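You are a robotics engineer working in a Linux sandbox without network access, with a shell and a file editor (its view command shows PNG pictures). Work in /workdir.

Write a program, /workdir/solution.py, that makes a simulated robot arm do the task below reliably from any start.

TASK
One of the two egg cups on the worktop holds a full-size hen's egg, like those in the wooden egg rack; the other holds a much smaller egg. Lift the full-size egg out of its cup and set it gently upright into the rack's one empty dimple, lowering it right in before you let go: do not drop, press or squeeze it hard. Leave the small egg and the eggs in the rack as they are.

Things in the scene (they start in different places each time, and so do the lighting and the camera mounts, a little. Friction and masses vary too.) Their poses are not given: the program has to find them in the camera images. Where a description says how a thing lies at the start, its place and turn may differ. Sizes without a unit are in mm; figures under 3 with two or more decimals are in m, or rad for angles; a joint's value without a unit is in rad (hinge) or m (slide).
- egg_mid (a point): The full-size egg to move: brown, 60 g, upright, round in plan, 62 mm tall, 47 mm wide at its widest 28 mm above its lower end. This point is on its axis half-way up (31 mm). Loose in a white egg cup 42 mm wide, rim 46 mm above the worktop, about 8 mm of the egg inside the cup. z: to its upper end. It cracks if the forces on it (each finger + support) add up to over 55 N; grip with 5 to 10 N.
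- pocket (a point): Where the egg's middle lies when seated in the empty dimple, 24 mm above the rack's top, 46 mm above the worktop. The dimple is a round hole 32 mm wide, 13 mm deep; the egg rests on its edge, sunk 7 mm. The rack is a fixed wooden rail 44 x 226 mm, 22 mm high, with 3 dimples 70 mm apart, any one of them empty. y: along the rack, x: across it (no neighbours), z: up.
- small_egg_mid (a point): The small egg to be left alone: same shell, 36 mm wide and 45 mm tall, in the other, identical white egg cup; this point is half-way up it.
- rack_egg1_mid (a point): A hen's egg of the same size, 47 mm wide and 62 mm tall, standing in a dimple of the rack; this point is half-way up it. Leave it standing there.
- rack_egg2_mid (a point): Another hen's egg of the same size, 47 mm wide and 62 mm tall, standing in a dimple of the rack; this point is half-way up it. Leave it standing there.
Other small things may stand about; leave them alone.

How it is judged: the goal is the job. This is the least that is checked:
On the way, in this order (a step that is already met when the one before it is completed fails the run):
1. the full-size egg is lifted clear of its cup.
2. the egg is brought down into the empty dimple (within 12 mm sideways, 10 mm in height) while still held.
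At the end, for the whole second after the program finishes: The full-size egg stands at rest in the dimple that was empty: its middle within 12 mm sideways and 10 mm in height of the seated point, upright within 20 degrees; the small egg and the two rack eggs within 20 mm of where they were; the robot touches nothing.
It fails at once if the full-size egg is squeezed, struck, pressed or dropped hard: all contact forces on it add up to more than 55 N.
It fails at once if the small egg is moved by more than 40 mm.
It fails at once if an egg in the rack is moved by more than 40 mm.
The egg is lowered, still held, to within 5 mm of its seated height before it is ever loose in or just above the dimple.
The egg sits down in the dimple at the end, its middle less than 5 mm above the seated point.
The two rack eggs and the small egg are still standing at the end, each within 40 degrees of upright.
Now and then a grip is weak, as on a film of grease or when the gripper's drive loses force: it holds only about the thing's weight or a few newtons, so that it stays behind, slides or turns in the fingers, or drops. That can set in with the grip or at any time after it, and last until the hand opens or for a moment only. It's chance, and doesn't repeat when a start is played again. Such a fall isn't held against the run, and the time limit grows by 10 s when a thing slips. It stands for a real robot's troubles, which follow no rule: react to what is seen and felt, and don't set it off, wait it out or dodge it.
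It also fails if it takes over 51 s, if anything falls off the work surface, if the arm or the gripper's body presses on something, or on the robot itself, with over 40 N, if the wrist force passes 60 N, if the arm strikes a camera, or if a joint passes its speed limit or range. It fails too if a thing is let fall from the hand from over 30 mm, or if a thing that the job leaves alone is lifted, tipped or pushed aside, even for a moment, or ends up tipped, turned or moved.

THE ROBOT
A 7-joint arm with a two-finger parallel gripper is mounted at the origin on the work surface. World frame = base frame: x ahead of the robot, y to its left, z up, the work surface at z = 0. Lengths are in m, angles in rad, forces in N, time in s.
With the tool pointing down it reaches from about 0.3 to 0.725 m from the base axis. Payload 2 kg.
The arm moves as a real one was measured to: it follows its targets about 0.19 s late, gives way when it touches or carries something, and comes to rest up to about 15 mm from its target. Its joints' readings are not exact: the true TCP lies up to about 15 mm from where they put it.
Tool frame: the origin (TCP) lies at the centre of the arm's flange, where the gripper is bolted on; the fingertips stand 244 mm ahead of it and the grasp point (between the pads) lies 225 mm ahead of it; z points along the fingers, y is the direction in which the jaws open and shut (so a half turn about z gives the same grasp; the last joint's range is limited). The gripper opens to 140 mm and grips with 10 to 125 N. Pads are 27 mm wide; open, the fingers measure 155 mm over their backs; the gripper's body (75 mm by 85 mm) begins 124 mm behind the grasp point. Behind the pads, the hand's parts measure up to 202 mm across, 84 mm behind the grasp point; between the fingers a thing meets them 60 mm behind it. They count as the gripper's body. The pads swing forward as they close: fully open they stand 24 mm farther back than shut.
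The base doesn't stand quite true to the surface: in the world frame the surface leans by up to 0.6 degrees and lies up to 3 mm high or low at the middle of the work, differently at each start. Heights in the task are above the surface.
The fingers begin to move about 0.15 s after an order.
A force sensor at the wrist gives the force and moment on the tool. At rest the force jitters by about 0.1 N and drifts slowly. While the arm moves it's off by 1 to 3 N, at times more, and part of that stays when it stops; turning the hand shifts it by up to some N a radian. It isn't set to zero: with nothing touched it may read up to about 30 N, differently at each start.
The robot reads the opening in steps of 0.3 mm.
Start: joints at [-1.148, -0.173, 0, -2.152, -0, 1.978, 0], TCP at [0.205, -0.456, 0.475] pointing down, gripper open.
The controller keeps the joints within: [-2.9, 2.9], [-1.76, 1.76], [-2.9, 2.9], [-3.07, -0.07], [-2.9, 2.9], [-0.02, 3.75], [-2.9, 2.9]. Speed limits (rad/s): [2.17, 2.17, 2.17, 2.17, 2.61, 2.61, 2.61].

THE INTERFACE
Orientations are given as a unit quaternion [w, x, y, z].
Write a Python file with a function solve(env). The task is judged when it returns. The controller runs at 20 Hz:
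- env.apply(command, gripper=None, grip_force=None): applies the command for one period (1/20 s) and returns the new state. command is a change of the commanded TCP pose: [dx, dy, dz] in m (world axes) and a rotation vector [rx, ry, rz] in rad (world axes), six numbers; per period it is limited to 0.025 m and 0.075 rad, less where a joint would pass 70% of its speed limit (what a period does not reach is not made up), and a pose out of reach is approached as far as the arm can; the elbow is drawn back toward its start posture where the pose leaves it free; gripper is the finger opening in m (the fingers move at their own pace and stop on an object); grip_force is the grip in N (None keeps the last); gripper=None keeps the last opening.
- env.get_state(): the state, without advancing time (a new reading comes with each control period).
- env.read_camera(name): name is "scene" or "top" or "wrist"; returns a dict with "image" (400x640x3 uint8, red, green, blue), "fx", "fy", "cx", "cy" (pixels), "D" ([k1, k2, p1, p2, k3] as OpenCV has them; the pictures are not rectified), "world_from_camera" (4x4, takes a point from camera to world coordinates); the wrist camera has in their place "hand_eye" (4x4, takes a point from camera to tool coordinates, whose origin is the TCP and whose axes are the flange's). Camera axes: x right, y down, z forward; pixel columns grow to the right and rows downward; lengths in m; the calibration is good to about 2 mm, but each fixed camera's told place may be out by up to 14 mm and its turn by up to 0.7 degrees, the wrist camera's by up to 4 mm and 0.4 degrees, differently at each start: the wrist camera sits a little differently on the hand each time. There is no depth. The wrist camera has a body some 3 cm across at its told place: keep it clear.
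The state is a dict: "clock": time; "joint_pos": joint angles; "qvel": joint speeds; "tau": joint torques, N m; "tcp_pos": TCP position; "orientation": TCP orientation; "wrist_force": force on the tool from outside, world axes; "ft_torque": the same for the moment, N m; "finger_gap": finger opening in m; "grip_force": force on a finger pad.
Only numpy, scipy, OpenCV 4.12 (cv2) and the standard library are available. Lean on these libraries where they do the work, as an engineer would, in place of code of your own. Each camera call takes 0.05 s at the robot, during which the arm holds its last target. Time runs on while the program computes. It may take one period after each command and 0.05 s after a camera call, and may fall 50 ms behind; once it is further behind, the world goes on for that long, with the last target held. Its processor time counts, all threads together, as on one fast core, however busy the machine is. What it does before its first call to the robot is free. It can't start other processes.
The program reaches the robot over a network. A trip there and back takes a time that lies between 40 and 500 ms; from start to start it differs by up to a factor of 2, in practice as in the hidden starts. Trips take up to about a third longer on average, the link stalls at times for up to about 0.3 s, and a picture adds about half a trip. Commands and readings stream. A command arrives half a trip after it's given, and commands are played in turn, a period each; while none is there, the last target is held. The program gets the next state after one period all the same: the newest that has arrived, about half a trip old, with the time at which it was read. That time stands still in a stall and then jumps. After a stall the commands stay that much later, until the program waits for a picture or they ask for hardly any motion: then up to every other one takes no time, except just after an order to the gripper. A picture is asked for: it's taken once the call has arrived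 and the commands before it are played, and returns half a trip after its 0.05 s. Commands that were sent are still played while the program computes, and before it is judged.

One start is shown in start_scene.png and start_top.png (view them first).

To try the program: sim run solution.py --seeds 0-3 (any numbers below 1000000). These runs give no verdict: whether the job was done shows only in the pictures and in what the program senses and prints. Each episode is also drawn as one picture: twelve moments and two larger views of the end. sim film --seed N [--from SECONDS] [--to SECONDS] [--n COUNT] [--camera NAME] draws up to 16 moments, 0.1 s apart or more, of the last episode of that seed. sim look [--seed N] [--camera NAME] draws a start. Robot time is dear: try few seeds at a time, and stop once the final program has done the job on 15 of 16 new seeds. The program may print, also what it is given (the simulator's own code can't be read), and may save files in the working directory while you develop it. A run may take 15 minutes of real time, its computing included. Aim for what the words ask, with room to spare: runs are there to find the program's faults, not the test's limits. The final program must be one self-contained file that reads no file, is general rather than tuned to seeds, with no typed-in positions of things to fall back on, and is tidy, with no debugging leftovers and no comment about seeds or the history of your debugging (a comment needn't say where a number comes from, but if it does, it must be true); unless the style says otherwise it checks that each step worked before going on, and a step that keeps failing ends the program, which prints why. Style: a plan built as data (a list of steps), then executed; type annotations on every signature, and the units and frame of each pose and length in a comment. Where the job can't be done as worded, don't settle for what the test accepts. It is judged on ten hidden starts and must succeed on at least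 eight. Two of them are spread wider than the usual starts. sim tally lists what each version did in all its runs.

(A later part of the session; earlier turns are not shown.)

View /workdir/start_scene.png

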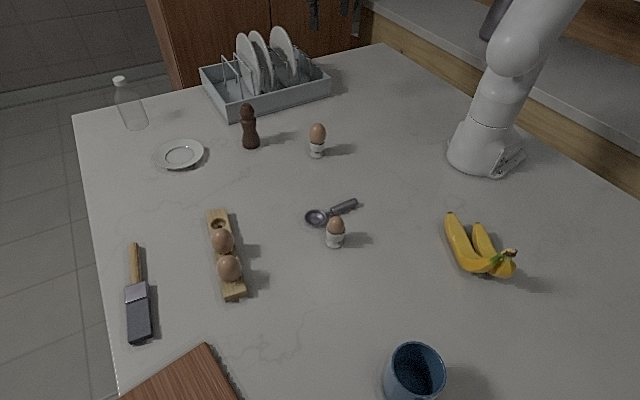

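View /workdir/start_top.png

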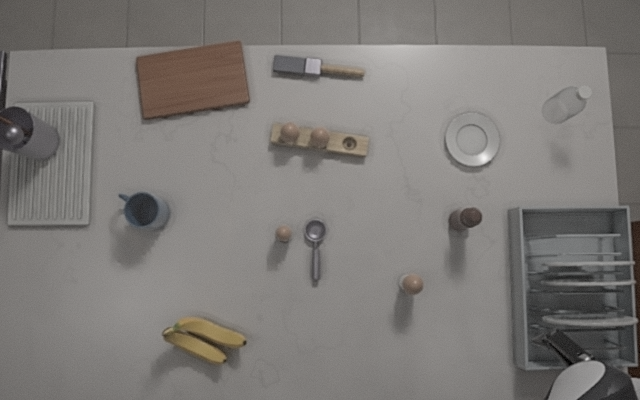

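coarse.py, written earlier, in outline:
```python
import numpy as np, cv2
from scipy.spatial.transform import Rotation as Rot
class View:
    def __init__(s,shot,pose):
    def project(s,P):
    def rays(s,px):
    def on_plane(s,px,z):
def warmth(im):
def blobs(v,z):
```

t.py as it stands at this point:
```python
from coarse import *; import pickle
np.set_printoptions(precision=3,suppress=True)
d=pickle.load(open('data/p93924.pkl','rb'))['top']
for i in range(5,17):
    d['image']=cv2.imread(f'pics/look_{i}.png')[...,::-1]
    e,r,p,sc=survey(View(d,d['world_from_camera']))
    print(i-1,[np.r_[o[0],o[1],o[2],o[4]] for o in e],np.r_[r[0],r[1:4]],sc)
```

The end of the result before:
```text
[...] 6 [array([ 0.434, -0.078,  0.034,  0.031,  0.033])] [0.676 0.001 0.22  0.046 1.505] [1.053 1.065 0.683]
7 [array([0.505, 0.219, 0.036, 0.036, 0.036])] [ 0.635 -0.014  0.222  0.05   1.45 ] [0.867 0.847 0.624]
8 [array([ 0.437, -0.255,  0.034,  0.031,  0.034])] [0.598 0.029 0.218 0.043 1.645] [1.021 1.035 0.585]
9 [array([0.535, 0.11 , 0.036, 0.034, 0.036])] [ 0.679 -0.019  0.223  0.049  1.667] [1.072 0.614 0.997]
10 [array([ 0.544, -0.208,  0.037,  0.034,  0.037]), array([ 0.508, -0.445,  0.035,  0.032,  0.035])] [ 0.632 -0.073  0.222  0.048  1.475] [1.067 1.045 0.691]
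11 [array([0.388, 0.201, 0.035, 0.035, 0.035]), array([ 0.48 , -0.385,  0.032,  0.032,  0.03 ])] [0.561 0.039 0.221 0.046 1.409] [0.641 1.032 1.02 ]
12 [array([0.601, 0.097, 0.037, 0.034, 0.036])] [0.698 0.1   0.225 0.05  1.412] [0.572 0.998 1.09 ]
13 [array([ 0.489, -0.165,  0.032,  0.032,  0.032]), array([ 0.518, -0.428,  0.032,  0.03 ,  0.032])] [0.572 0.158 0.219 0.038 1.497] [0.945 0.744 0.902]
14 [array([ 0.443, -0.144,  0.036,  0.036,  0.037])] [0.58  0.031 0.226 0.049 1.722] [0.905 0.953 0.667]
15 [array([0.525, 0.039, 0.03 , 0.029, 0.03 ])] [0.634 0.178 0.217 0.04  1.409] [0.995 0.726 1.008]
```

```bash
cd /workdir; cat > t2.py <<'E'
from coarse import *
o=[]
for i in (5,9,12,14,16,8):
    im=cv2.imread(f'pics/look_{i}.png')[...,::-1]
    w=warmth(im)[100:350,180:520]
    o.append(cv2.resize(cv2.applyColorMap(np.clip(w*400+40,0,255).astype(np.uint8),cv2.COLORMAP_TURBO),None,fx=2,fy=2,interpolation=0))
cv2.imwrite('m.png',np.vstack([np.hstack(o[:3]),np.hstack(o[3:])]))
E
python3 t2.py
```

View /workdir/m.png

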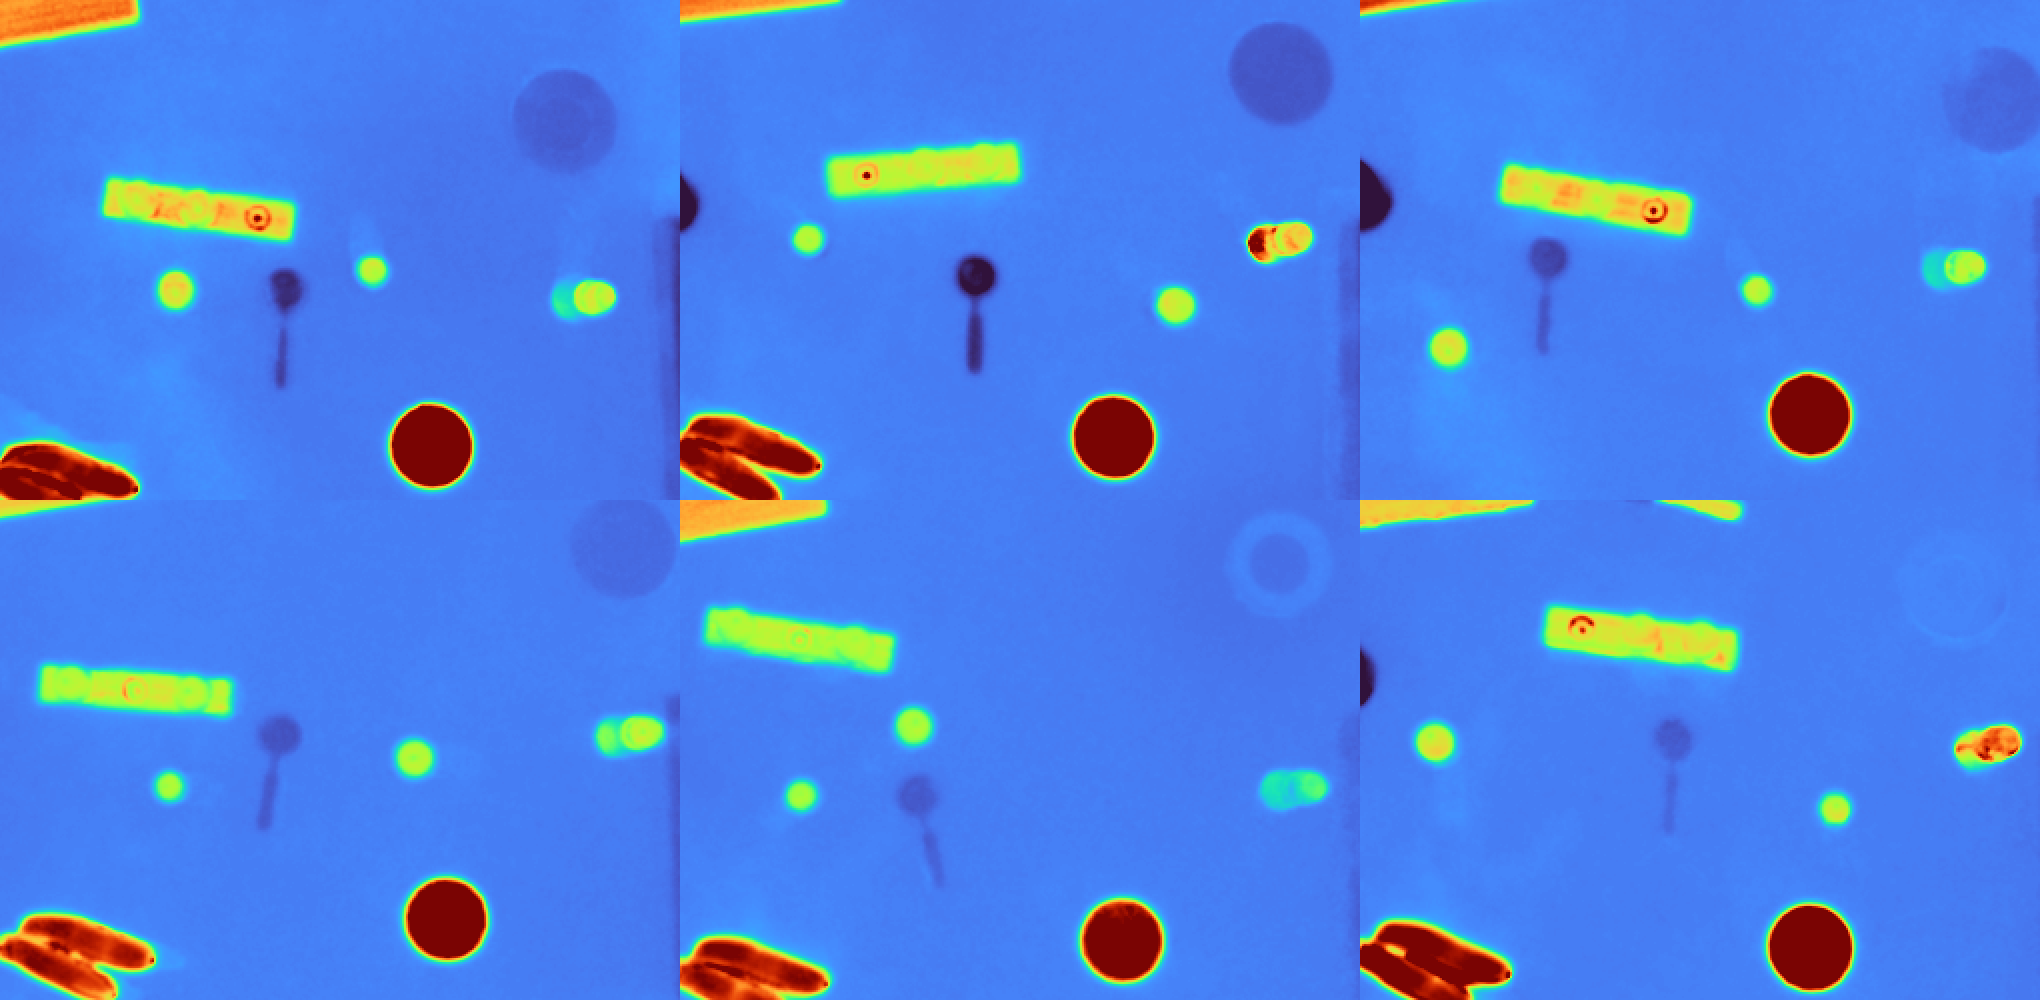

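```bash
cd /workdir; sed -i 's/>0.2)/>0.125)/' coarse.py probe2.py; python3 t.py; sim run probe2.py --seeds 4-5
```

```text
4 [array([ 0.445, -0.367,  0.048,  0.038,  0.043]), array([0.452, 0.104, 0.043, 0.038, 0.041]), array([ 0.475, -0.116,  0.029,  0.027,  0.03 ])] [0.548 0.083 0.227 0.05  1.438] [0.592 1.022 1.087]
5 [array([ 0.502, -0.088,  0.041,  0.041,  0.041]), array([0.48 , 0.153, 0.032, 0.032, 0.031])] [ 0.705 -0.028  0.228  0.054  1.49 ] [1.033 0.624 1.004]
6 [array([ 0.434, -0.077,  0.04 ,  0.04 ,  0.041]), array([ 0.485, -0.405,  0.035,  0.032,  0.033]), array([0.406, 0.194, 0.032, 0.031, 0.032])] [0.675 0.001 0.23  0.054 1.507] [1.034 1.046 0.66 ]
7 [array([0.505, 0.219, 0.041, 0.041, 0.042]), array([ 0.433, -0.232,  0.032,  0.031,  0.033])] [ 0.636 -0.015  0.23   0.057  1.445] [0.858 0.847 0.614]
8 [array([ 0.436, -0.255,  0.043,  0.038,  0.041]), array([0.51 , 0.159, 0.032, 0.029, 0.031])] [0.597 0.03  0.228 0.051 1.664] [1.013 1.018 0.585]
9 [array([0.535, 0.111, 0.041, 0.041, 0.041]), array([ 0.469, -0.081,  0.032,  0.029,  0.031])] [ 0.679 -0.019  0.231  0.055  1.674] [1.092 0.614 0.997]
10 [array([ 0.543, -0.208,  0.041,  0.041,  0.042]), array([0.434, 0.15 , 0.03 , 0.03 , 0.03 ])] [ 0.632 -0.073  0.231  0.054  1.475] [1.067 1.045 0.691]
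11 [array([0.387, 0.201, 0.042, 0.041, 0.042]), array([ 0.48 , -0.38 ,  0.046,  0.036,  0.042]), array([ 0.454, -0.144,  0.032,  0.029,  0.031])] [0.561 0.039 0.228 0.052 1.402] [0.641 1.032 1.02 ]
12 [array([0.6  , 0.097, 0.044, 0.039, 0.042]), array([ 0.525, -0.344,  0.041,  0.034,  0.036]), array([ 0.485, -0.059,  0.032,  0.029,  0.032])] [0.698 0.099 0.232 0.055 1.42 ] [0.563 1.028 1.07 ]
13 [array([ 0.49 , -0.165,  0.041,  0.038,  0.04 ]), array([0.457, 0.112, 0.029, 0.027, 0.029])] [0.571 0.157 0.228 0.046 1.501] [0.945 0.744 0.895]
14 [array([ 0.445, -0.145,  0.043,  0.043,  0.043]), array([ 0.478, -0.394,  0.046,  0.036,  0.042]), array([0.492, 0.099, 0.032, 0.032, 0.032])] [0.58  0.032 0.234 0.054 1.72 ] [0.905 0.932 0.667]
15 [array([0.525, 0.039, 0.039, 0.038, 0.039]), array([0.445, 0.166, 0.032, 0.029, 0.031])] [0.632 0.179 0.226 0.052 1.42 ] [0.971 0.729 0.99 ]
seed 4: ran (17.91 s)
  peaks (forces smoothed over 0.04 s; joint_speed as a share of its limit): {'wrist_N': 2.04, 'joint_speed': 0.49}
  printed:
    err 3.5417 [-0.0043 -0.0018 -0.0005] [0.0132 0.0067 0.0097]
    err 5.375 [ 0.0011 -0.0017 -0.0004] [0.0163 0.017  0.0096]
      err [ 0.0029  0.0004 -0.    ] [0.0023 0.0016 0.0003]
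      err [ 0.0021 -0.0002 -0.0022] [-0.0036  0.002  -0.0009]
    err 10.5667 [-0.0004  0.0037 -0.0019] [-0.0238 -0.0037 -0.0015]
    err 12.2167 [ 0.0022  0.0008 -0.0001] [-0.0029  0.0234 -0.0025]
      err [ 0.002  -0.0017  0.0004] [-0.0005  0.0019 -0.0011]
      err [ 0.0014 -0.0011 -0.0018] [ 0.0024  0.     -0.0007]
    30176 [ 0.4355 -0.369 ] [0.5436 0.0059 0.022 ]
seed 5: ran (18.19 s)
  peaks (forces smoothed over 0.04 s; joint_speed as a share of its limit): {'wrist_N': 1.6, 'joint_speed': 0.51}
  printed:
    err 3.6833 [-0.003  -0.0013 -0.0019] [-0.0036 -0.0159  0.0131]
    err 5.6667 [ 0.001  -0.0004 -0.0016] [-0.0099  0.0154 -0.0063]
      err [ 0.0028 -0.0002 -0.0015] [0.0009 0.0003 0.0002]
      err [0.0017 0.     0.0007] [-0.0004 -0.0008  0.0002]
    err 10.775 [ 0.0059  0.0007 -0.0011] [-0.0126  0.0238 -0.0052]
    err 12.45 [0.0016 0.0008 0.    ] [-0.0128  0.0194 -0.0044]
      err [ 0.0024 -0.0006  0.0003] [0.0006 0.0017 0.0002]
      err [ 0.0015 -0.0004 -0.0015] [0.0006 0.0019 0.0004]
    69059 [ 0.488 -0.097] [ 0.6919 -0.0408  0.022 ]
seed 4 drawn, picture: /workdir/pics/film_4_4.png
seed 5 drawn, picture: /workdir/pics/film_4_5.png
2 run
```

```bash
cd /workdir; python3 -c "
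import pickle,cv2,numpy as np
o=[]
for k in (69059,30176):
  log,sh=pickle.load(open(f'data/q{k}.pkl','rb'))
  o+=[s['image'][...,::-1] for s in sh[2:]][:8 if k==69059 else 4]
cv2.imwrite('m.png',np.vstack([np.hstack(o[i:i+3]) for i in range(0,12,3)]))
import matplotlib
"

```

View /workdir/m.png

View /workdir/pics/film_4_4.png

```text
Traceback (most recent call last):
  File "<string>", line 8, in <module>
    import matplotlib
ModuleNotFoundError: No module named 'matplotlib'
```

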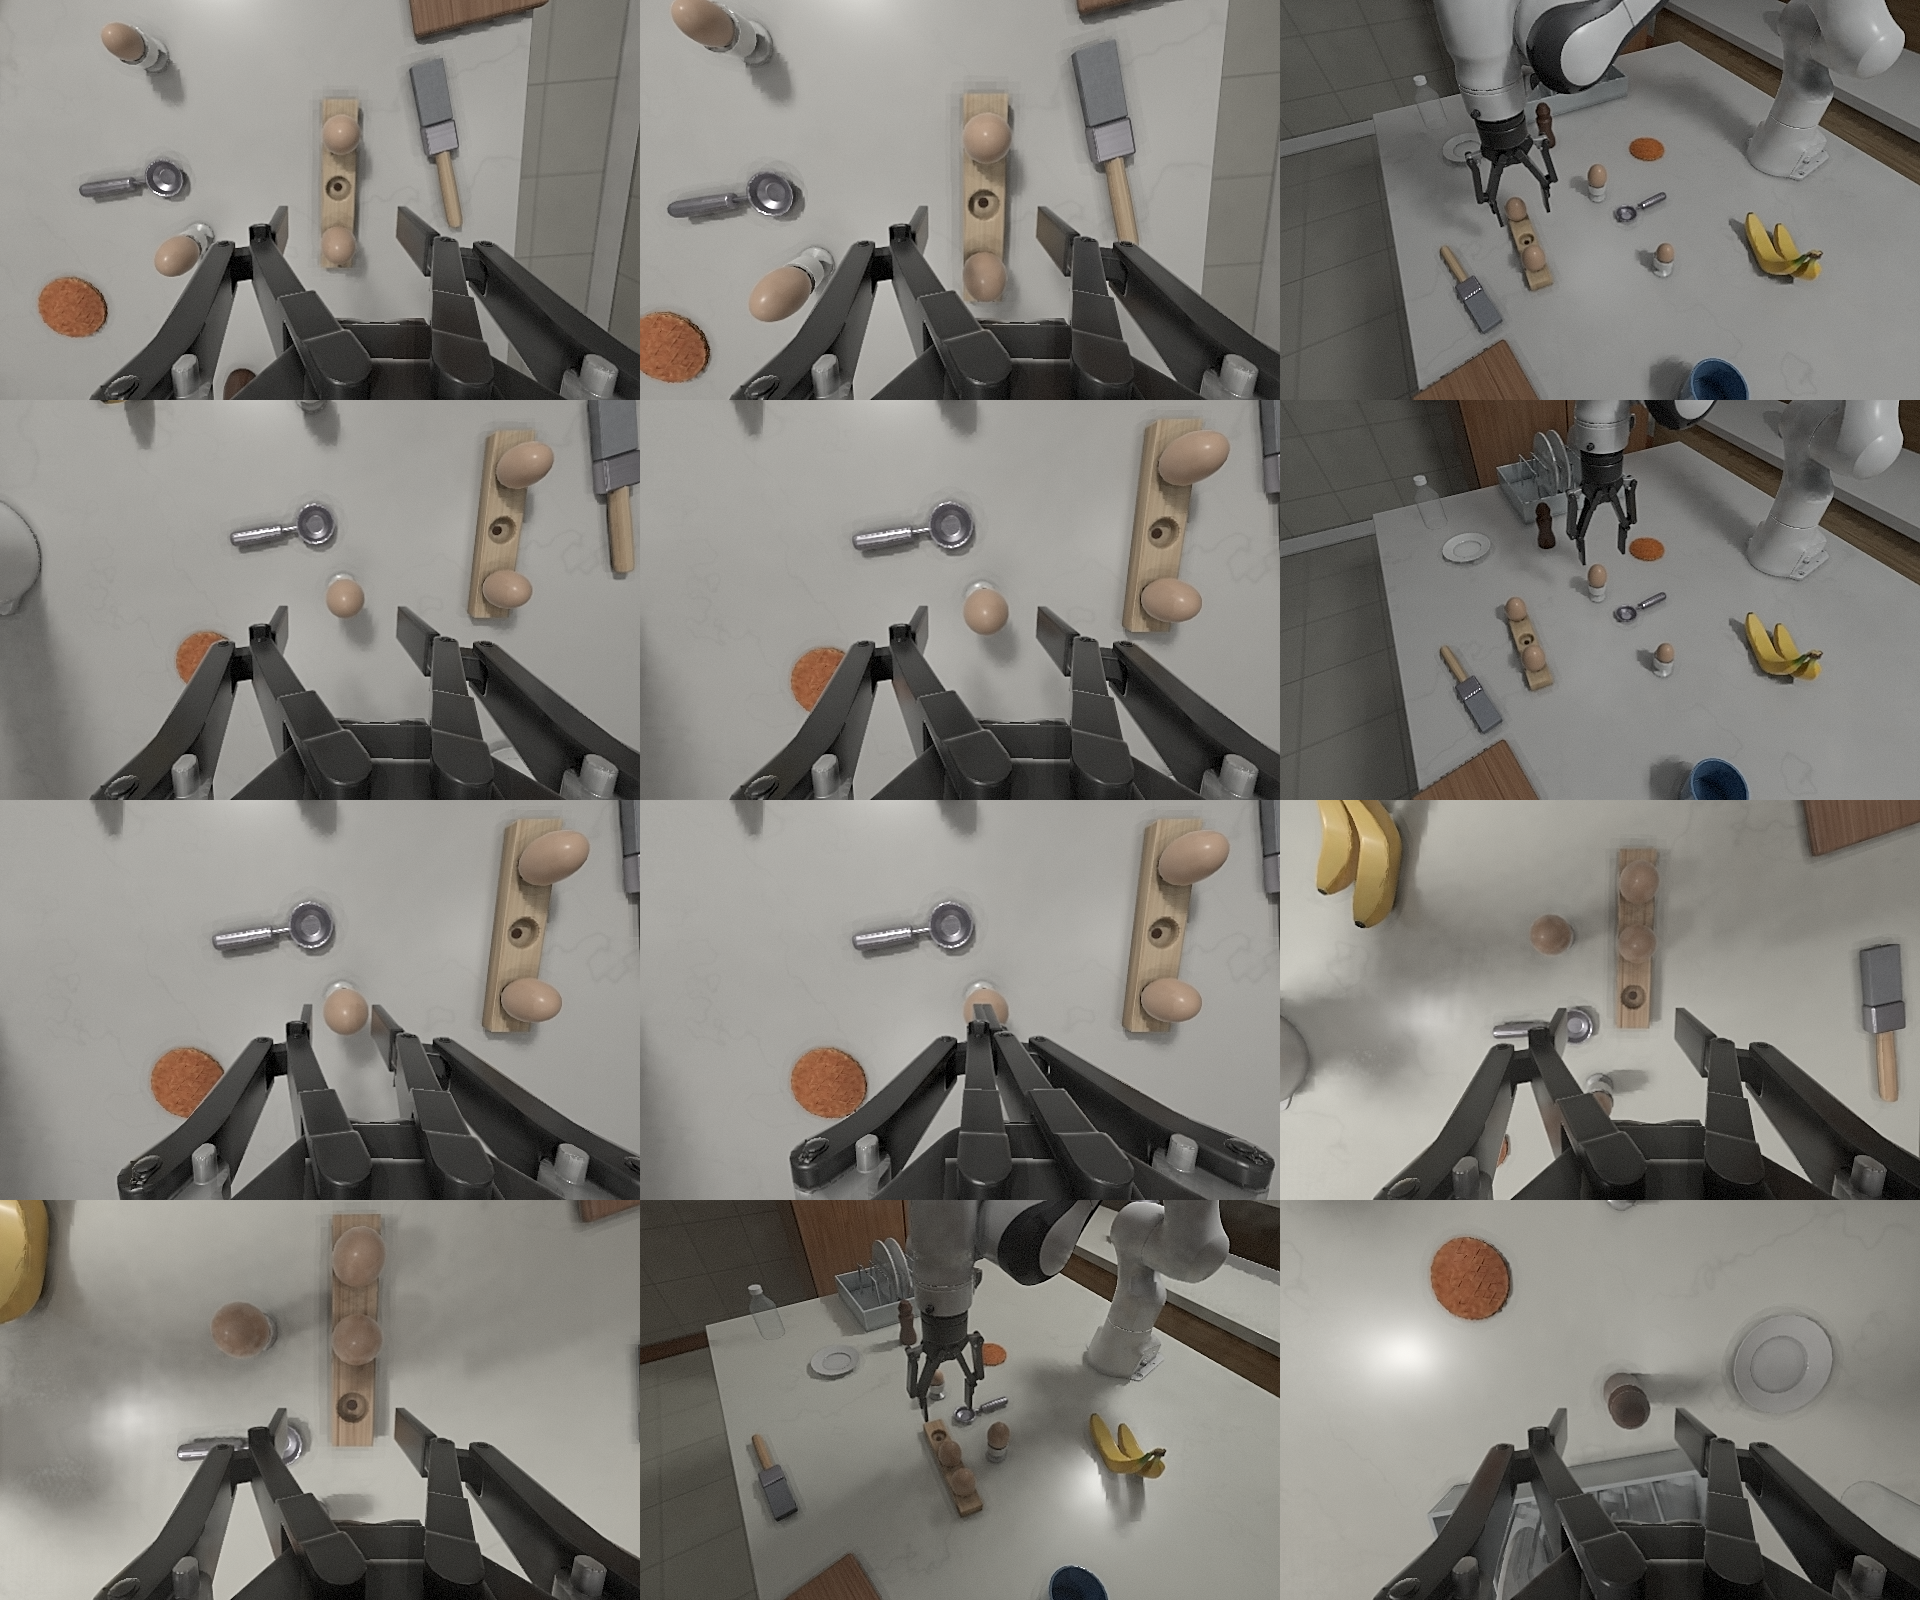

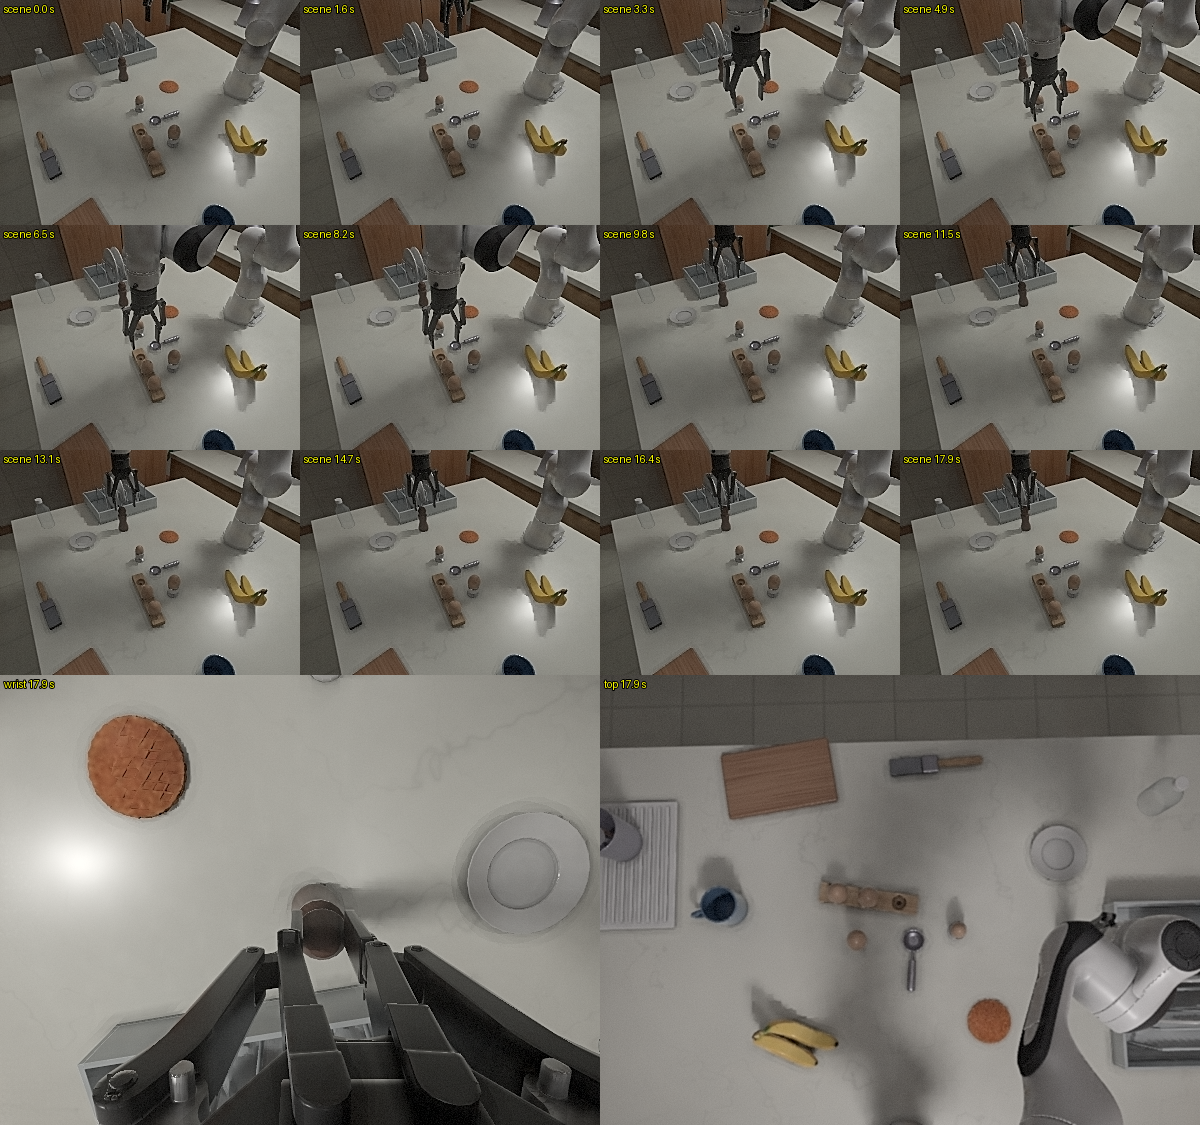

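```bash
cd /workdir; cat > t3.py <<'E'
from coarse import *; import pickle
np.set_printoptions(precision=1,suppress=True,linewidth=200,floatmode='fixed')
log,sh=pickle.load(open('data/q69059.pkl','rb'))
f0=log[0][2]['wrist_force']
for i,(p,q,s) in enumerate(log):
    if i<45 or i%2: continue
    R=Rot.from_quat(s['orientation'],scalar_first=True); r=Rot.from_quat(q)
    g=s['tcp_pos']+R.apply([0,0,.225]); gc=p+r.apply([0,0,.225])
    print(i,f"{s['clock']:.2f}",gc*1e3,g*1e3,(R*r.inv()).as_rotvec()*1e3,s['wrist_force']-f0,round(s['finger_gap']*1e3,1))
print([(s['state']['clock'],s['after']['clock']) for s in sh])
o=[]
log2,sh2=pickle.load(open('data/q30176.pkl','rb'))
for s in (sh[3],sh[6],sh[8],sh2[3]):
    im=s['image']; o.append(cv2.resize(im[100:300,250:450,::-1],None,fx=4.5,fy=4.5,interpolation=cv2.INTER_CUBIC))
cv2.imwrite('m.png',np.vstack([np.hstack(o[:2]),np.hstack(o[2:])]))
E
python3 t3.py
```

View /workdir/m.png

```text
46 2.86 [684.9 -46.8 195.8] [632.6 -76.5 205.2] [  3.3 -25.6  72.4] [ 0.0  0.8 -0.5] 85.0
48 2.97 [689.7 -42.7 195.3] [652.8 -59.9 201.2] [  8.8 -22.9  55.0] [ 3.1 -0.7  0.9] 85.0
50 3.07 [691.6 -41.1 195.0] [667.2 -49.1 198.1] [ 12.5 -20.2  40.7] [ 1.1 -0.1 -0.5] 85.0
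52 3.16 [691.9 -40.8 195.0] [677.0 -42.4 195.7] [ 14.9 -18.0  30.1] [ 1.5 -1.7  1.0] 85.0
54 3.27 [691.9 -40.8 195.0] [684.9 -38.1 193.7] [ 15.9 -16.4  21.9] [0.3 0.4 1.1] 85.0
56 3.35 [691.9 -40.8 195.0] [688.5 -37.4 192.9] [ 13.9 -15.7  18.7] [1.3 0.3 0.4] 85.0
58 3.46 [691.9 -40.8 195.0] [691.0 -38.8 192.6] [  8.9 -15.5  16.8] [-0.1 -0.4 -0.4] 85.0
60 3.57 [691.9 -40.8 195.0] [691.9 -41.0 192.9] [  2.8 -15.7  14.7] [ 0.9 -0.5 -0.0] 85.0
62 3.67 [691.9 -40.8 195.0] [692.4 -42.7 193.2] [ -2.7 -15.9  13.3] [ 0.7  0.0 -0.3] 85.0
64 3.68 [691.9 -40.8 195.0] [692.5 -42.9 193.2] [ -3.6 -15.9  13.1] [0.9 0.0 0.1] 85.0
66 4.12 [691.9 -40.8 194.9] [693.3 -44.2 192.3] [-12.3 -14.6   6.6] [ 0.6 -0.4  0.3] 85.0
68 4.22 [691.9 -40.8 192.9] [693.4 -44.1 192.3] [-12.6 -14.6   6.2] [ 0.7 -0.6  0.4] 85.0
70 4.32 [691.9 -40.8 186.7] [693.5 -44.2 192.2] [-12.3 -14.6   4.6] [ 0.4 -0.6  0.2] 85.0
72 4.42 [691.9 -40.8 176.2] [693.4 -44.4 191.7] [-12.2 -13.6   1.9] [ 1.3 -0.5  0.5] 85.0
74 4.50 [691.9 -40.8 162.5] [693.2 -44.6 191.2] [-12.5 -12.6   0.1] [ 0.7 -0.0  0.7] 85.0
76 4.62 [691.9 -40.8 147.5] [692.2 -44.5 187.4] [-12.7  -6.7  -2.2] [2.1 0.4 1.1] 85.0
78 4.72 [691.9 -40.8 133.8] [690.1 -44.3 179.2] [-12.5   3.0  -3.3] [0.9 0.0 1.2] 85.0
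80 4.82 [691.9 -40.8 123.3] [689.9 -44.0 167.5] [-12.1   6.2  -3.6] [ 0.2  0.5 -1.0] 85.0
82 4.92 [691.9 -40.8 117.1] [690.1 -43.9 151.8] [-11.6   8.1  -3.7] [ 0.4  0.7 -1.2] 85.0
84 5.02 [691.9 -40.8 115.1] [689.8 -43.8 136.2] [-11.1  10.7  -4.0] [ 0.9  1.1 -1.3] 85.0
86 5.12 [691.9 -40.8 115.0] [689.4 -43.8 123.8] [-10.7  13.4  -4.8] [ 1.5  0.8 -0.5] 85.0
88 5.22 [691.9 -40.8 115.0] [689.0 -43.8 116.0] [-10.5  15.7  -5.7] [ 0.8 -0.3 -0.3] 85.0
90 5.31 [691.9 -40.8 115.0] [688.8 -43.8 114.1] [-10.5  16.5  -6.1] [ 1.4 -0.5 -0.7] 85.0
92 5.42 [691.9 -40.8 115.0] [689.2 -43.6 113.9] [-10.2  15.7  -6.3] [ 0.8 -0.3  0.1] 85.0
94 5.52 [691.9 -40.8 115.0] [689.3 -43.5 113.7] [-10.0  15.4  -6.3] [ 1.1 -0.4 -0.2] 85.0
96 5.62 [691.9 -40.8 115.0] [689.4 -43.4 113.5] [-9.9 15.4 -6.3] [ 1.2 -0.4 -0.2] 85.0
98 5.72 [692.0 -40.7 115.1] [689.4 -43.4 113.3] [-10.2  16.0  -6.6] [ 1.1 -0.4  0.1] 85.0
100 5.83 [693.1 -39.5 115.8] [689.4 -43.4 113.1] [-14.8  23.3  -9.5] [ 1.2 -0.6  0.3] 85.0
102 5.92 [694.3 -38.3 116.6] [689.5 -43.4 112.9] [-19.2  30.3 -12.4] [ 1.0 -0.6 -0.0] 85.0
104 6.02 [694.4 -38.2 116.7] [690.4 -42.9 113.0] [-17.9  28.2 -11.6] [ 0.9 -0.2 -0.3] 85.0
106 6.12 [694.4 -38.2 116.7] [692.6 -41.8 113.5] [-13.8  21.6  -9.1] [ 1.1  0.1 -0.6] 85.0
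108 6.22 [694.4 -38.2 116.7] [694.1 -41.1 113.8] [-10.7  17.1  -7.3] [ 0.6 -0.3  0.3] 85.0
110 6.32 [694.4 -38.2 116.7] [694.5 -40.9 113.8] [-9.5 16.0 -6.6] [ 0.4 -0.2 -0.1] 85.0
112 6.42 [694.4 -38.2 116.7] [694.6 -40.9 113.7] [-9.1 15.8 -6.3] [ 0.9 -0.2 -0.1] 85.0
114 6.52 [694.4 -38.2 116.7] [694.6 -40.9 113.6] [-9.0 15.8 -6.2] [ 0.9 -0.1  0.0] 85.0
116 6.62 [694.3 -38.2 116.7] [694.6 -40.8 113.5] [-9.0 15.8 -6.1] [ 1.0 -0.1  0.1] 85.0
118 6.72 [693.0 -38.2 117.4] [694.6 -40.8 113.4] [-8.6 16.0 -6.0] [ 0.8 -0.5  0.0] 85.0
120 6.83 [691.7 -38.2 118.1] [694.6 -40.8 113.4] [-8.3 16.2 -5.9] [ 0.9 -0.3 -0.1] 85.0
122 6.92 [691.6 -38.2 118.2] [694.7 -40.8 113.7] [-8.4 15.9 -5.9] [ 0.9 -0.2 -0.3] 85.0
124 7.02 [691.6 -38.2 118.2] [694.7 -40.9 114.2] [-8.7 15.3 -5.9] [ 1.2 -0.2 -0.2] 85.0
126 7.12 [691.6 -38.2 118.2] [694.5 -40.9 115.0] [-9.0 14.8 -6.0] [ 0.5 -0.6 -0.0] 85.0
128 7.22 [691.6 -38.2 118.2] [694.2 -40.9 115.5] [-9.2 14.5 -6.0] [ 0.6 -0.6  0.1] 85.0
130 7.32 [691.6 -38.2 118.2] [694.0 -40.9 115.7] [-9.3 14.6 -6.0] [ 0.6 -0.3  0.2] 85.0
132 7.42 [691.6 -38.2 118.2] [693.9 -40.9 115.7] [-9.4 14.8 -6.0] [ 0.4 -0.5 -0.0] 85.0
134 7.73 [691.6 -38.2 118.2] [693.7 -40.9 115.5] [-9.5 15.3 -6.0] [ 0.7 -0.2 -0.3] 85.0
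136 8.03 [691.6 -38.2 118.4] [693.7 -41.0 115.5] [-9.6 15.3 -6.0] [ 0.6 -0.4 -0.2] 85.0
138 8.13 [691.6 -38.4 123.5] [693.7 -41.0 115.5] [-9.0 14.2 -5.6] [ 0.5 -0.2 -0.1] 85.0
140 8.24 [691.7 -38.8 137.1] [693.7 -41.0 115.5] [-7.4 11.4 -4.5] [ 0.5 -0.3 -0.3] 85.0
142 8.33 [691.8 -39.5 156.6] [693.9 -41.1 116.3] [-5.4  6.3 -3.2] [ 0.7  0.0 -0.3] 85.0
144 8.43 [691.8 -40.2 176.1] [695.1 -41.6 120.3] [-4.5 -3.3 -2.0] [ 1.3 -0.3 -1.1] 85.0
146 8.53 [691.9 -40.6 189.7] [696.4 -42.2 129.4] [ -5.2 -12.5  -1.3] [ 0.5 -0.1 -2.1] 85.0
148 8.64 [691.9 -40.8 194.7] [695.6 -43.3 149.8] [ -7.8 -11.7  -1.8] [ 1.5  1.1 -0.4] 85.0
150 8.73 [691.8 -40.8 195.0] [695.5 -44.0 169.0] [-10.0 -12.0  -2.7] [ 3.2 -0.4  0.4] 85.0
152 8.84 [690.1 -41.3 195.0] [695.7 -44.3 187.1] [-11.7 -15.2  -3.7] [1.3 0.4 1.9] 85.0
154 8.94 [684.6 -42.8 195.0] [696.0 -44.3 195.0] [-12.4 -18.2  -4.1] [0.8 0.2 2.0] 85.0
156 9.03 [674.2 -45.7 195.0] [696.0 -44.3 195.8] [-12.8 -18.3  -4.4] [ 0.7 -0.2 -0.3] 85.0
158 9.14 [658.6 -50.0 195.0] [695.2 -45.0 194.9] [-13.3 -16.2  -5.4] [1.1 0.1 1.0] 85.0
160 9.23 [638.5 -55.5 195.0] [692.3 -46.4 192.9] [-13.5 -10.6  -5.9] [1.2 0.0 0.3] 85.0
162 9.34 [615.1 -62.0 195.0] [682.4 -49.4 190.2] [-14.4   3.0  -5.6] [2.9 1.7 0.3] 85.0
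164 9.43 [589.9 -68.9 195.0] [670.1 -53.2 189.3] [-15.8  12.3  -4.9] [ 0.8  0.8 -1.0] 85.0
166 9.53 [564.7 -75.8 195.0] [653.6 -58.7 189.7] [-17.0  16.4  -4.2] [ 1.5 -0.6 -1.3] 85.0
168 9.64 [541.3 -82.3 195.0] [630.9 -66.4 191.0] [-17.6  19.5  -4.1] [ 1.6 -0.6  0.5] 85.0
170 9.74 [521.2 -87.8 195.0] [606.4 -74.6 192.4] [-17.6  22.7  -4.6] [ 3.1 -1.2  0.1] 85.0
172 9.84 [505.6 -92.1 195.0] [580.3 -82.7 193.5] [-17.2  26.0  -5.4] [-0.1 -1.1  1.1] 85.0
174 9.93 [495.2 -95.0 195.0] [556.9 -89.2 194.1] [-16.7  28.5  -6.1] [-0.1  0.6  0.0] 85.0
176 10.03 [489.7 -96.5 195.0] [533.9 -94.5 194.5] [-15.6  30.1  -6.7] [-0.7 -1.0  1.6] 85.0
178 10.14 [488.0 -97.0 195.0] [513.9 -98.1 194.7] [-14.1  30.2  -6.9] [0.7 0.1 0.8] 85.0
180 10.23 [488.0 -97.0 195.0] [501.8 -99.5 194.7] [-13.1  29.0  -6.8] [ 0.7 -0.7 -0.1] 85.0
182 10.34 [488.0 -97.0 195.0] [493.2 -99.8 194.8] [-12.5  26.9  -6.3] [-0.1 -0.1  0.8] 85.0
184 10.44 [488.0 -97.0 195.0] [489.7 -99.3 194.8] [-12.5  25.1  -5.7] [-0.0  0.7  0.4] 85.0
186 10.53 [488.0 -97.0 195.0] [488.7 -99.1 194.5] [-12.5  24.2  -5.5] [0.8 0.5 0.1] 85.0
188 10.63 [488.0 -97.0 195.0] [488.5 -99.0 194.1] [-12.6  23.9  -5.3] [ 0.9  0.1 -0.0] 85.0
190 10.73 [488.0 -97.0 195.0] [488.5 -99.0 194.0] [-12.6  23.8  -5.2] [1.0 0.1 0.3] 85.0
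192 11.06 [488.0 -97.0 195.0] [488.6 -99.0 194.0] [-12.6  23.7  -5.1] [ 1.0 -0.2  0.2] 85.0
194 11.16 [488.0 -97.0 194.2] [488.6 -99.1 194.0] [-12.6  23.7  -5.1] [1.0 0.2 0.0] 85.0
196 11.24 [488.0 -97.0 189.8] [488.6 -99.0 194.0] [-12.6  23.7  -5.0] [1.2 0.2 0.0] 85.0
198 11.36 [488.0 -97.0 181.2] [488.6 -99.1 193.9] [-12.6  23.4  -5.0] [1.0 0.2 0.1] 85.0
200 11.46 [488.0 -97.0 170.0] [488.8 -99.1 192.9] [-12.9  21.8  -4.9] [ 0.7 -0.1  0.7] 85.0
202 11.56 [488.0 -97.0 158.8] [488.7 -99.2 189.7] [-13.4  18.3  -4.8] [1.0 0.1 0.7] 85.0
204 11.64 [488.0 -97.0 150.2] [488.2 -99.1 184.5] [-13.8  14.9  -4.6] [1.1 0.0 1.8] 85.0
206 11.74 [488.0 -97.0 145.8] [487.3 -98.9 175.2] [-14.1  12.4  -4.3] [ 0.8 -0.9 -0.8] 85.0
208 11.83 [488.0 -97.0 145.0] [486.5 -98.7 165.0] [-14.0  12.5  -4.0] [ 0.6 -0.7  0.8] 85.0
210 11.95 [488.0 -97.0 145.0] [485.5 -98.6 153.3] [-13.5  15.5  -3.9] [ 0.7 -0.3 -0.7] 85.0
212 12.06 [488.0 -97.0 145.0] [484.9 -98.6 146.8] [-12.9  18.9  -4.0] [ 1.1  0.5 -1.0] 85.0
214 12.16 [488.0 -97.0 145.0] [484.9 -98.8 145.1] [-12.7  20.2  -4.2] [ 1.1 -0.5 -0.2] 85.0
216 12.25 [488.0 -97.0 145.0] [485.1 -98.9 145.1] [-12.8  19.8  -4.3] [ 1.2 -0.2 -0.1] 85.0
218 12.35 [488.0 -97.0 145.0] [485.1 -99.0 145.1] [-12.8  19.5  -4.4] [ 0.8 -0.1 -0.1] 85.0
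220 12.45 [488.0 -97.0 145.0] [485.2 -99.1 145.1] [-12.8  19.4  -4.4] [ 1.0 -0.4 -0.1] 85.0
222 12.56 [488.5 -96.5 145.0] [485.2 -99.1 145.1] [-15.5  23.4  -5.4] [ 0.8 -0.2 -0.1] 85.0
224 12.65 [490.2 -95.3 145.0] [485.2 -99.2 145.1] [-22.9  34.7  -8.0] [ 1.0 -0.4  0.1] 85.0
226 12.76 [490.7 -94.9 145.0] [485.5 -99.1 145.2] [-24.8  37.5  -8.6] [ 1.0 -0.0  0.1] 85.0
228 12.86 [490.7 -94.9 145.0] [487.5 -98.3 145.6] [-20.5  31.1  -7.2] [ 1.0 -0.0  0.0] 85.0
230 12.95 [490.7 -94.9 145.0] [489.3 -97.7 145.7] [-16.1  24.6  -5.4] [ 1.0 -0.4 -0.1] 85.0
232 13.06 [490.7 -94.9 145.0] [489.9 -97.5 145.5] [-13.5  21.8  -4.5] [ 1.0 -0.2  0.0] 85.0
234 13.16 [490.7 -94.9 145.0] [489.9 -97.5 145.3] [-12.7  21.3  -4.3] [ 0.8 -0.2 -0.2] 85.0
236 13.25 [490.7 -94.9 145.0] [490.0 -97.5 145.3] [-12.4  21.2  -4.2] [ 0.7 -0.4 -0.0] 85.0
238 13.34 [490.7 -94.9 145.0] [490.0 -97.5 145.3] [-12.2  21.1  -4.2] [ 0.9 -0.4  0.1] 85.0
240 13.45 [490.3 -94.8 145.0] [490.0 -97.4 145.3] [-12.0  21.4  -4.1] [ 0.9 -0.3 -0.1] 85.0
242 13.56 [489.1 -94.5 144.8] [490.0 -97.5 145.3] [-11.6  22.4  -4.0] [ 0.9 -0.3  0.0] 85.0
244 13.65 [488.7 -94.4 144.7] [490.0 -97.5 145.2] [-11.5  22.7  -4.0] [ 0.9 -0.4 -0.1] 85.0
246 13.75 [488.7 -94.4 144.7] [489.9 -97.4 144.9] [-11.6  22.5  -4.0] [ 1.2 -0.6  0.1] 85.0
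248 13.85 [488.7 -94.4 144.7] [489.5 -97.3 144.2] [-11.6  22.6  -3.9] [ 0.9 -0.2 -0.0] 85.0
250 13.95 [488.7 -94.4 144.7] [489.1 -97.2 143.7] [-11.5  22.9  -3.8] [ 1.1 -0.4  0.1] 85.0
252 14.06 [488.7 -94.4 144.7] [489.0 -97.2 143.5] [-11.5  23.1  -3.8] [ 1.0 -0.5  0.2] 85.0
254 14.15 [488.7 -94.4 144.7] [489.0 -97.2 143.5] [-11.5  23.1  -3.8] [ 0.9 -0.5  0.3] 85.0
256 14.26 [488.7 -94.4 144.7] [489.0 -97.2 143.5] [-11.6  23.0  -3.8] [ 0.9 -0.4  0.2] 85.0
258 14.76 [488.7 -94.4 144.7] [489.0 -97.2 143.5] [-11.6  23.0  -3.9] [ 1.0 -0.6  0.5] 85.0
260 14.85 [488.7 -94.4 144.7] [489.0 -97.2 143.5] [-11.6  23.0  -3.9] [ 0.9 -0.2  0.2] 85.0
262 14.93 [488.7 -94.4 144.7] [489.0 -97.2 143.5] [-11.6  23.0  -3.9] [ 0.8 -0.4  0.2] 85.0
264 15.04 [488.7 -94.4 144.7] [489.0 -97.2 143.5] [-11.6  23.0  -3.9] [ 1.0 -0.2  0.2] 77.1
266 15.16 [488.7 -94.4 144.7] [489.0 -97.2 143.5] [-11.6  23.0  -3.9] [ 0.8 -0.3  0.2] 48.7
268 15.25 [488.7 -94.4 144.7] [489.0 -97.2 143.5] [-11.6  22.9  -3.9] [ 0.5 -0.4  0.3] 47.1
270 15.26 [488.7 -94.4 144.7] [489.0 -97.2 143.5] [-11.6  23.0  -3.9] [ 0.7 -0.4  0.3] 47.1
272 15.45 [488.7 -94.4 144.7] [489.0 -97.2 143.5] [-11.6  22.9  -3.9] [ 1.0 -0.4  0.2] 47.1
274 15.78 [488.7 -94.4 144.7] [489.0 -97.2 143.5] [-11.6  22.9  -4.0] [ 0.9 -0.4  0.3] 47.1
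276 15.88 [488.7 -94.4 144.7] [489.0 -97.2 143.5] [-11.6  22.9  -4.0] [ 0.8 -0.2  0.3] 47.1
278 15.98 [488.7 -94.4 144.7] [489.0 -97.2 143.5] [-11.6  22.9  -4.0] [ 0.7 -0.4  0.4] 47.1
280 16.07 [488.7 -94.4 144.7] [489.0 -97.2 143.5] [-11.6  22.9  -4.0] [ 1.0 -0.4  0.2] 39.2
282 16.18 [488.7 -94.4 144.7] [489.0 -97.2 143.5] [-11.6  22.9  -4.0] [ 0.7 -0.4  0.1] 14.2
284 16.27 [488.7 -94.4 144.7] [489.0 -97.2 143.5] [-11.6  22.9  -4.0] [ 0.9 -0.5  0.2] 0.0
286 16.37 [488.7 -94.4 144.7] [489.0 -97.2 143.5] [-11.6  22.9  -4.0] [ 0.9 -0.3  0.3] 0.0
288 16.48 [488.7 -94.4 144.7] [489.0 -97.2 143.5] [-11.6  22.9  -4.0] [ 0.8 -0.6  0.2] 0.0
290 16.78 [488.7 -94.4 144.7] [489.0 -97.2 143.5] [-11.6  22.9  -4.1] [ 1.0 -0.4  0.2] 0.0
[(0.1167, 0.1167), (0.5667, 0.6), (4.025, 4.075), (7.6833, 7.7333), (7.925, 7.9833), (10.9917, 11.0583), (14.4667, 14.5167), (14.7083, 14.7583), (15.7333, 15.7833), (16.7333, 16.7833)]
```

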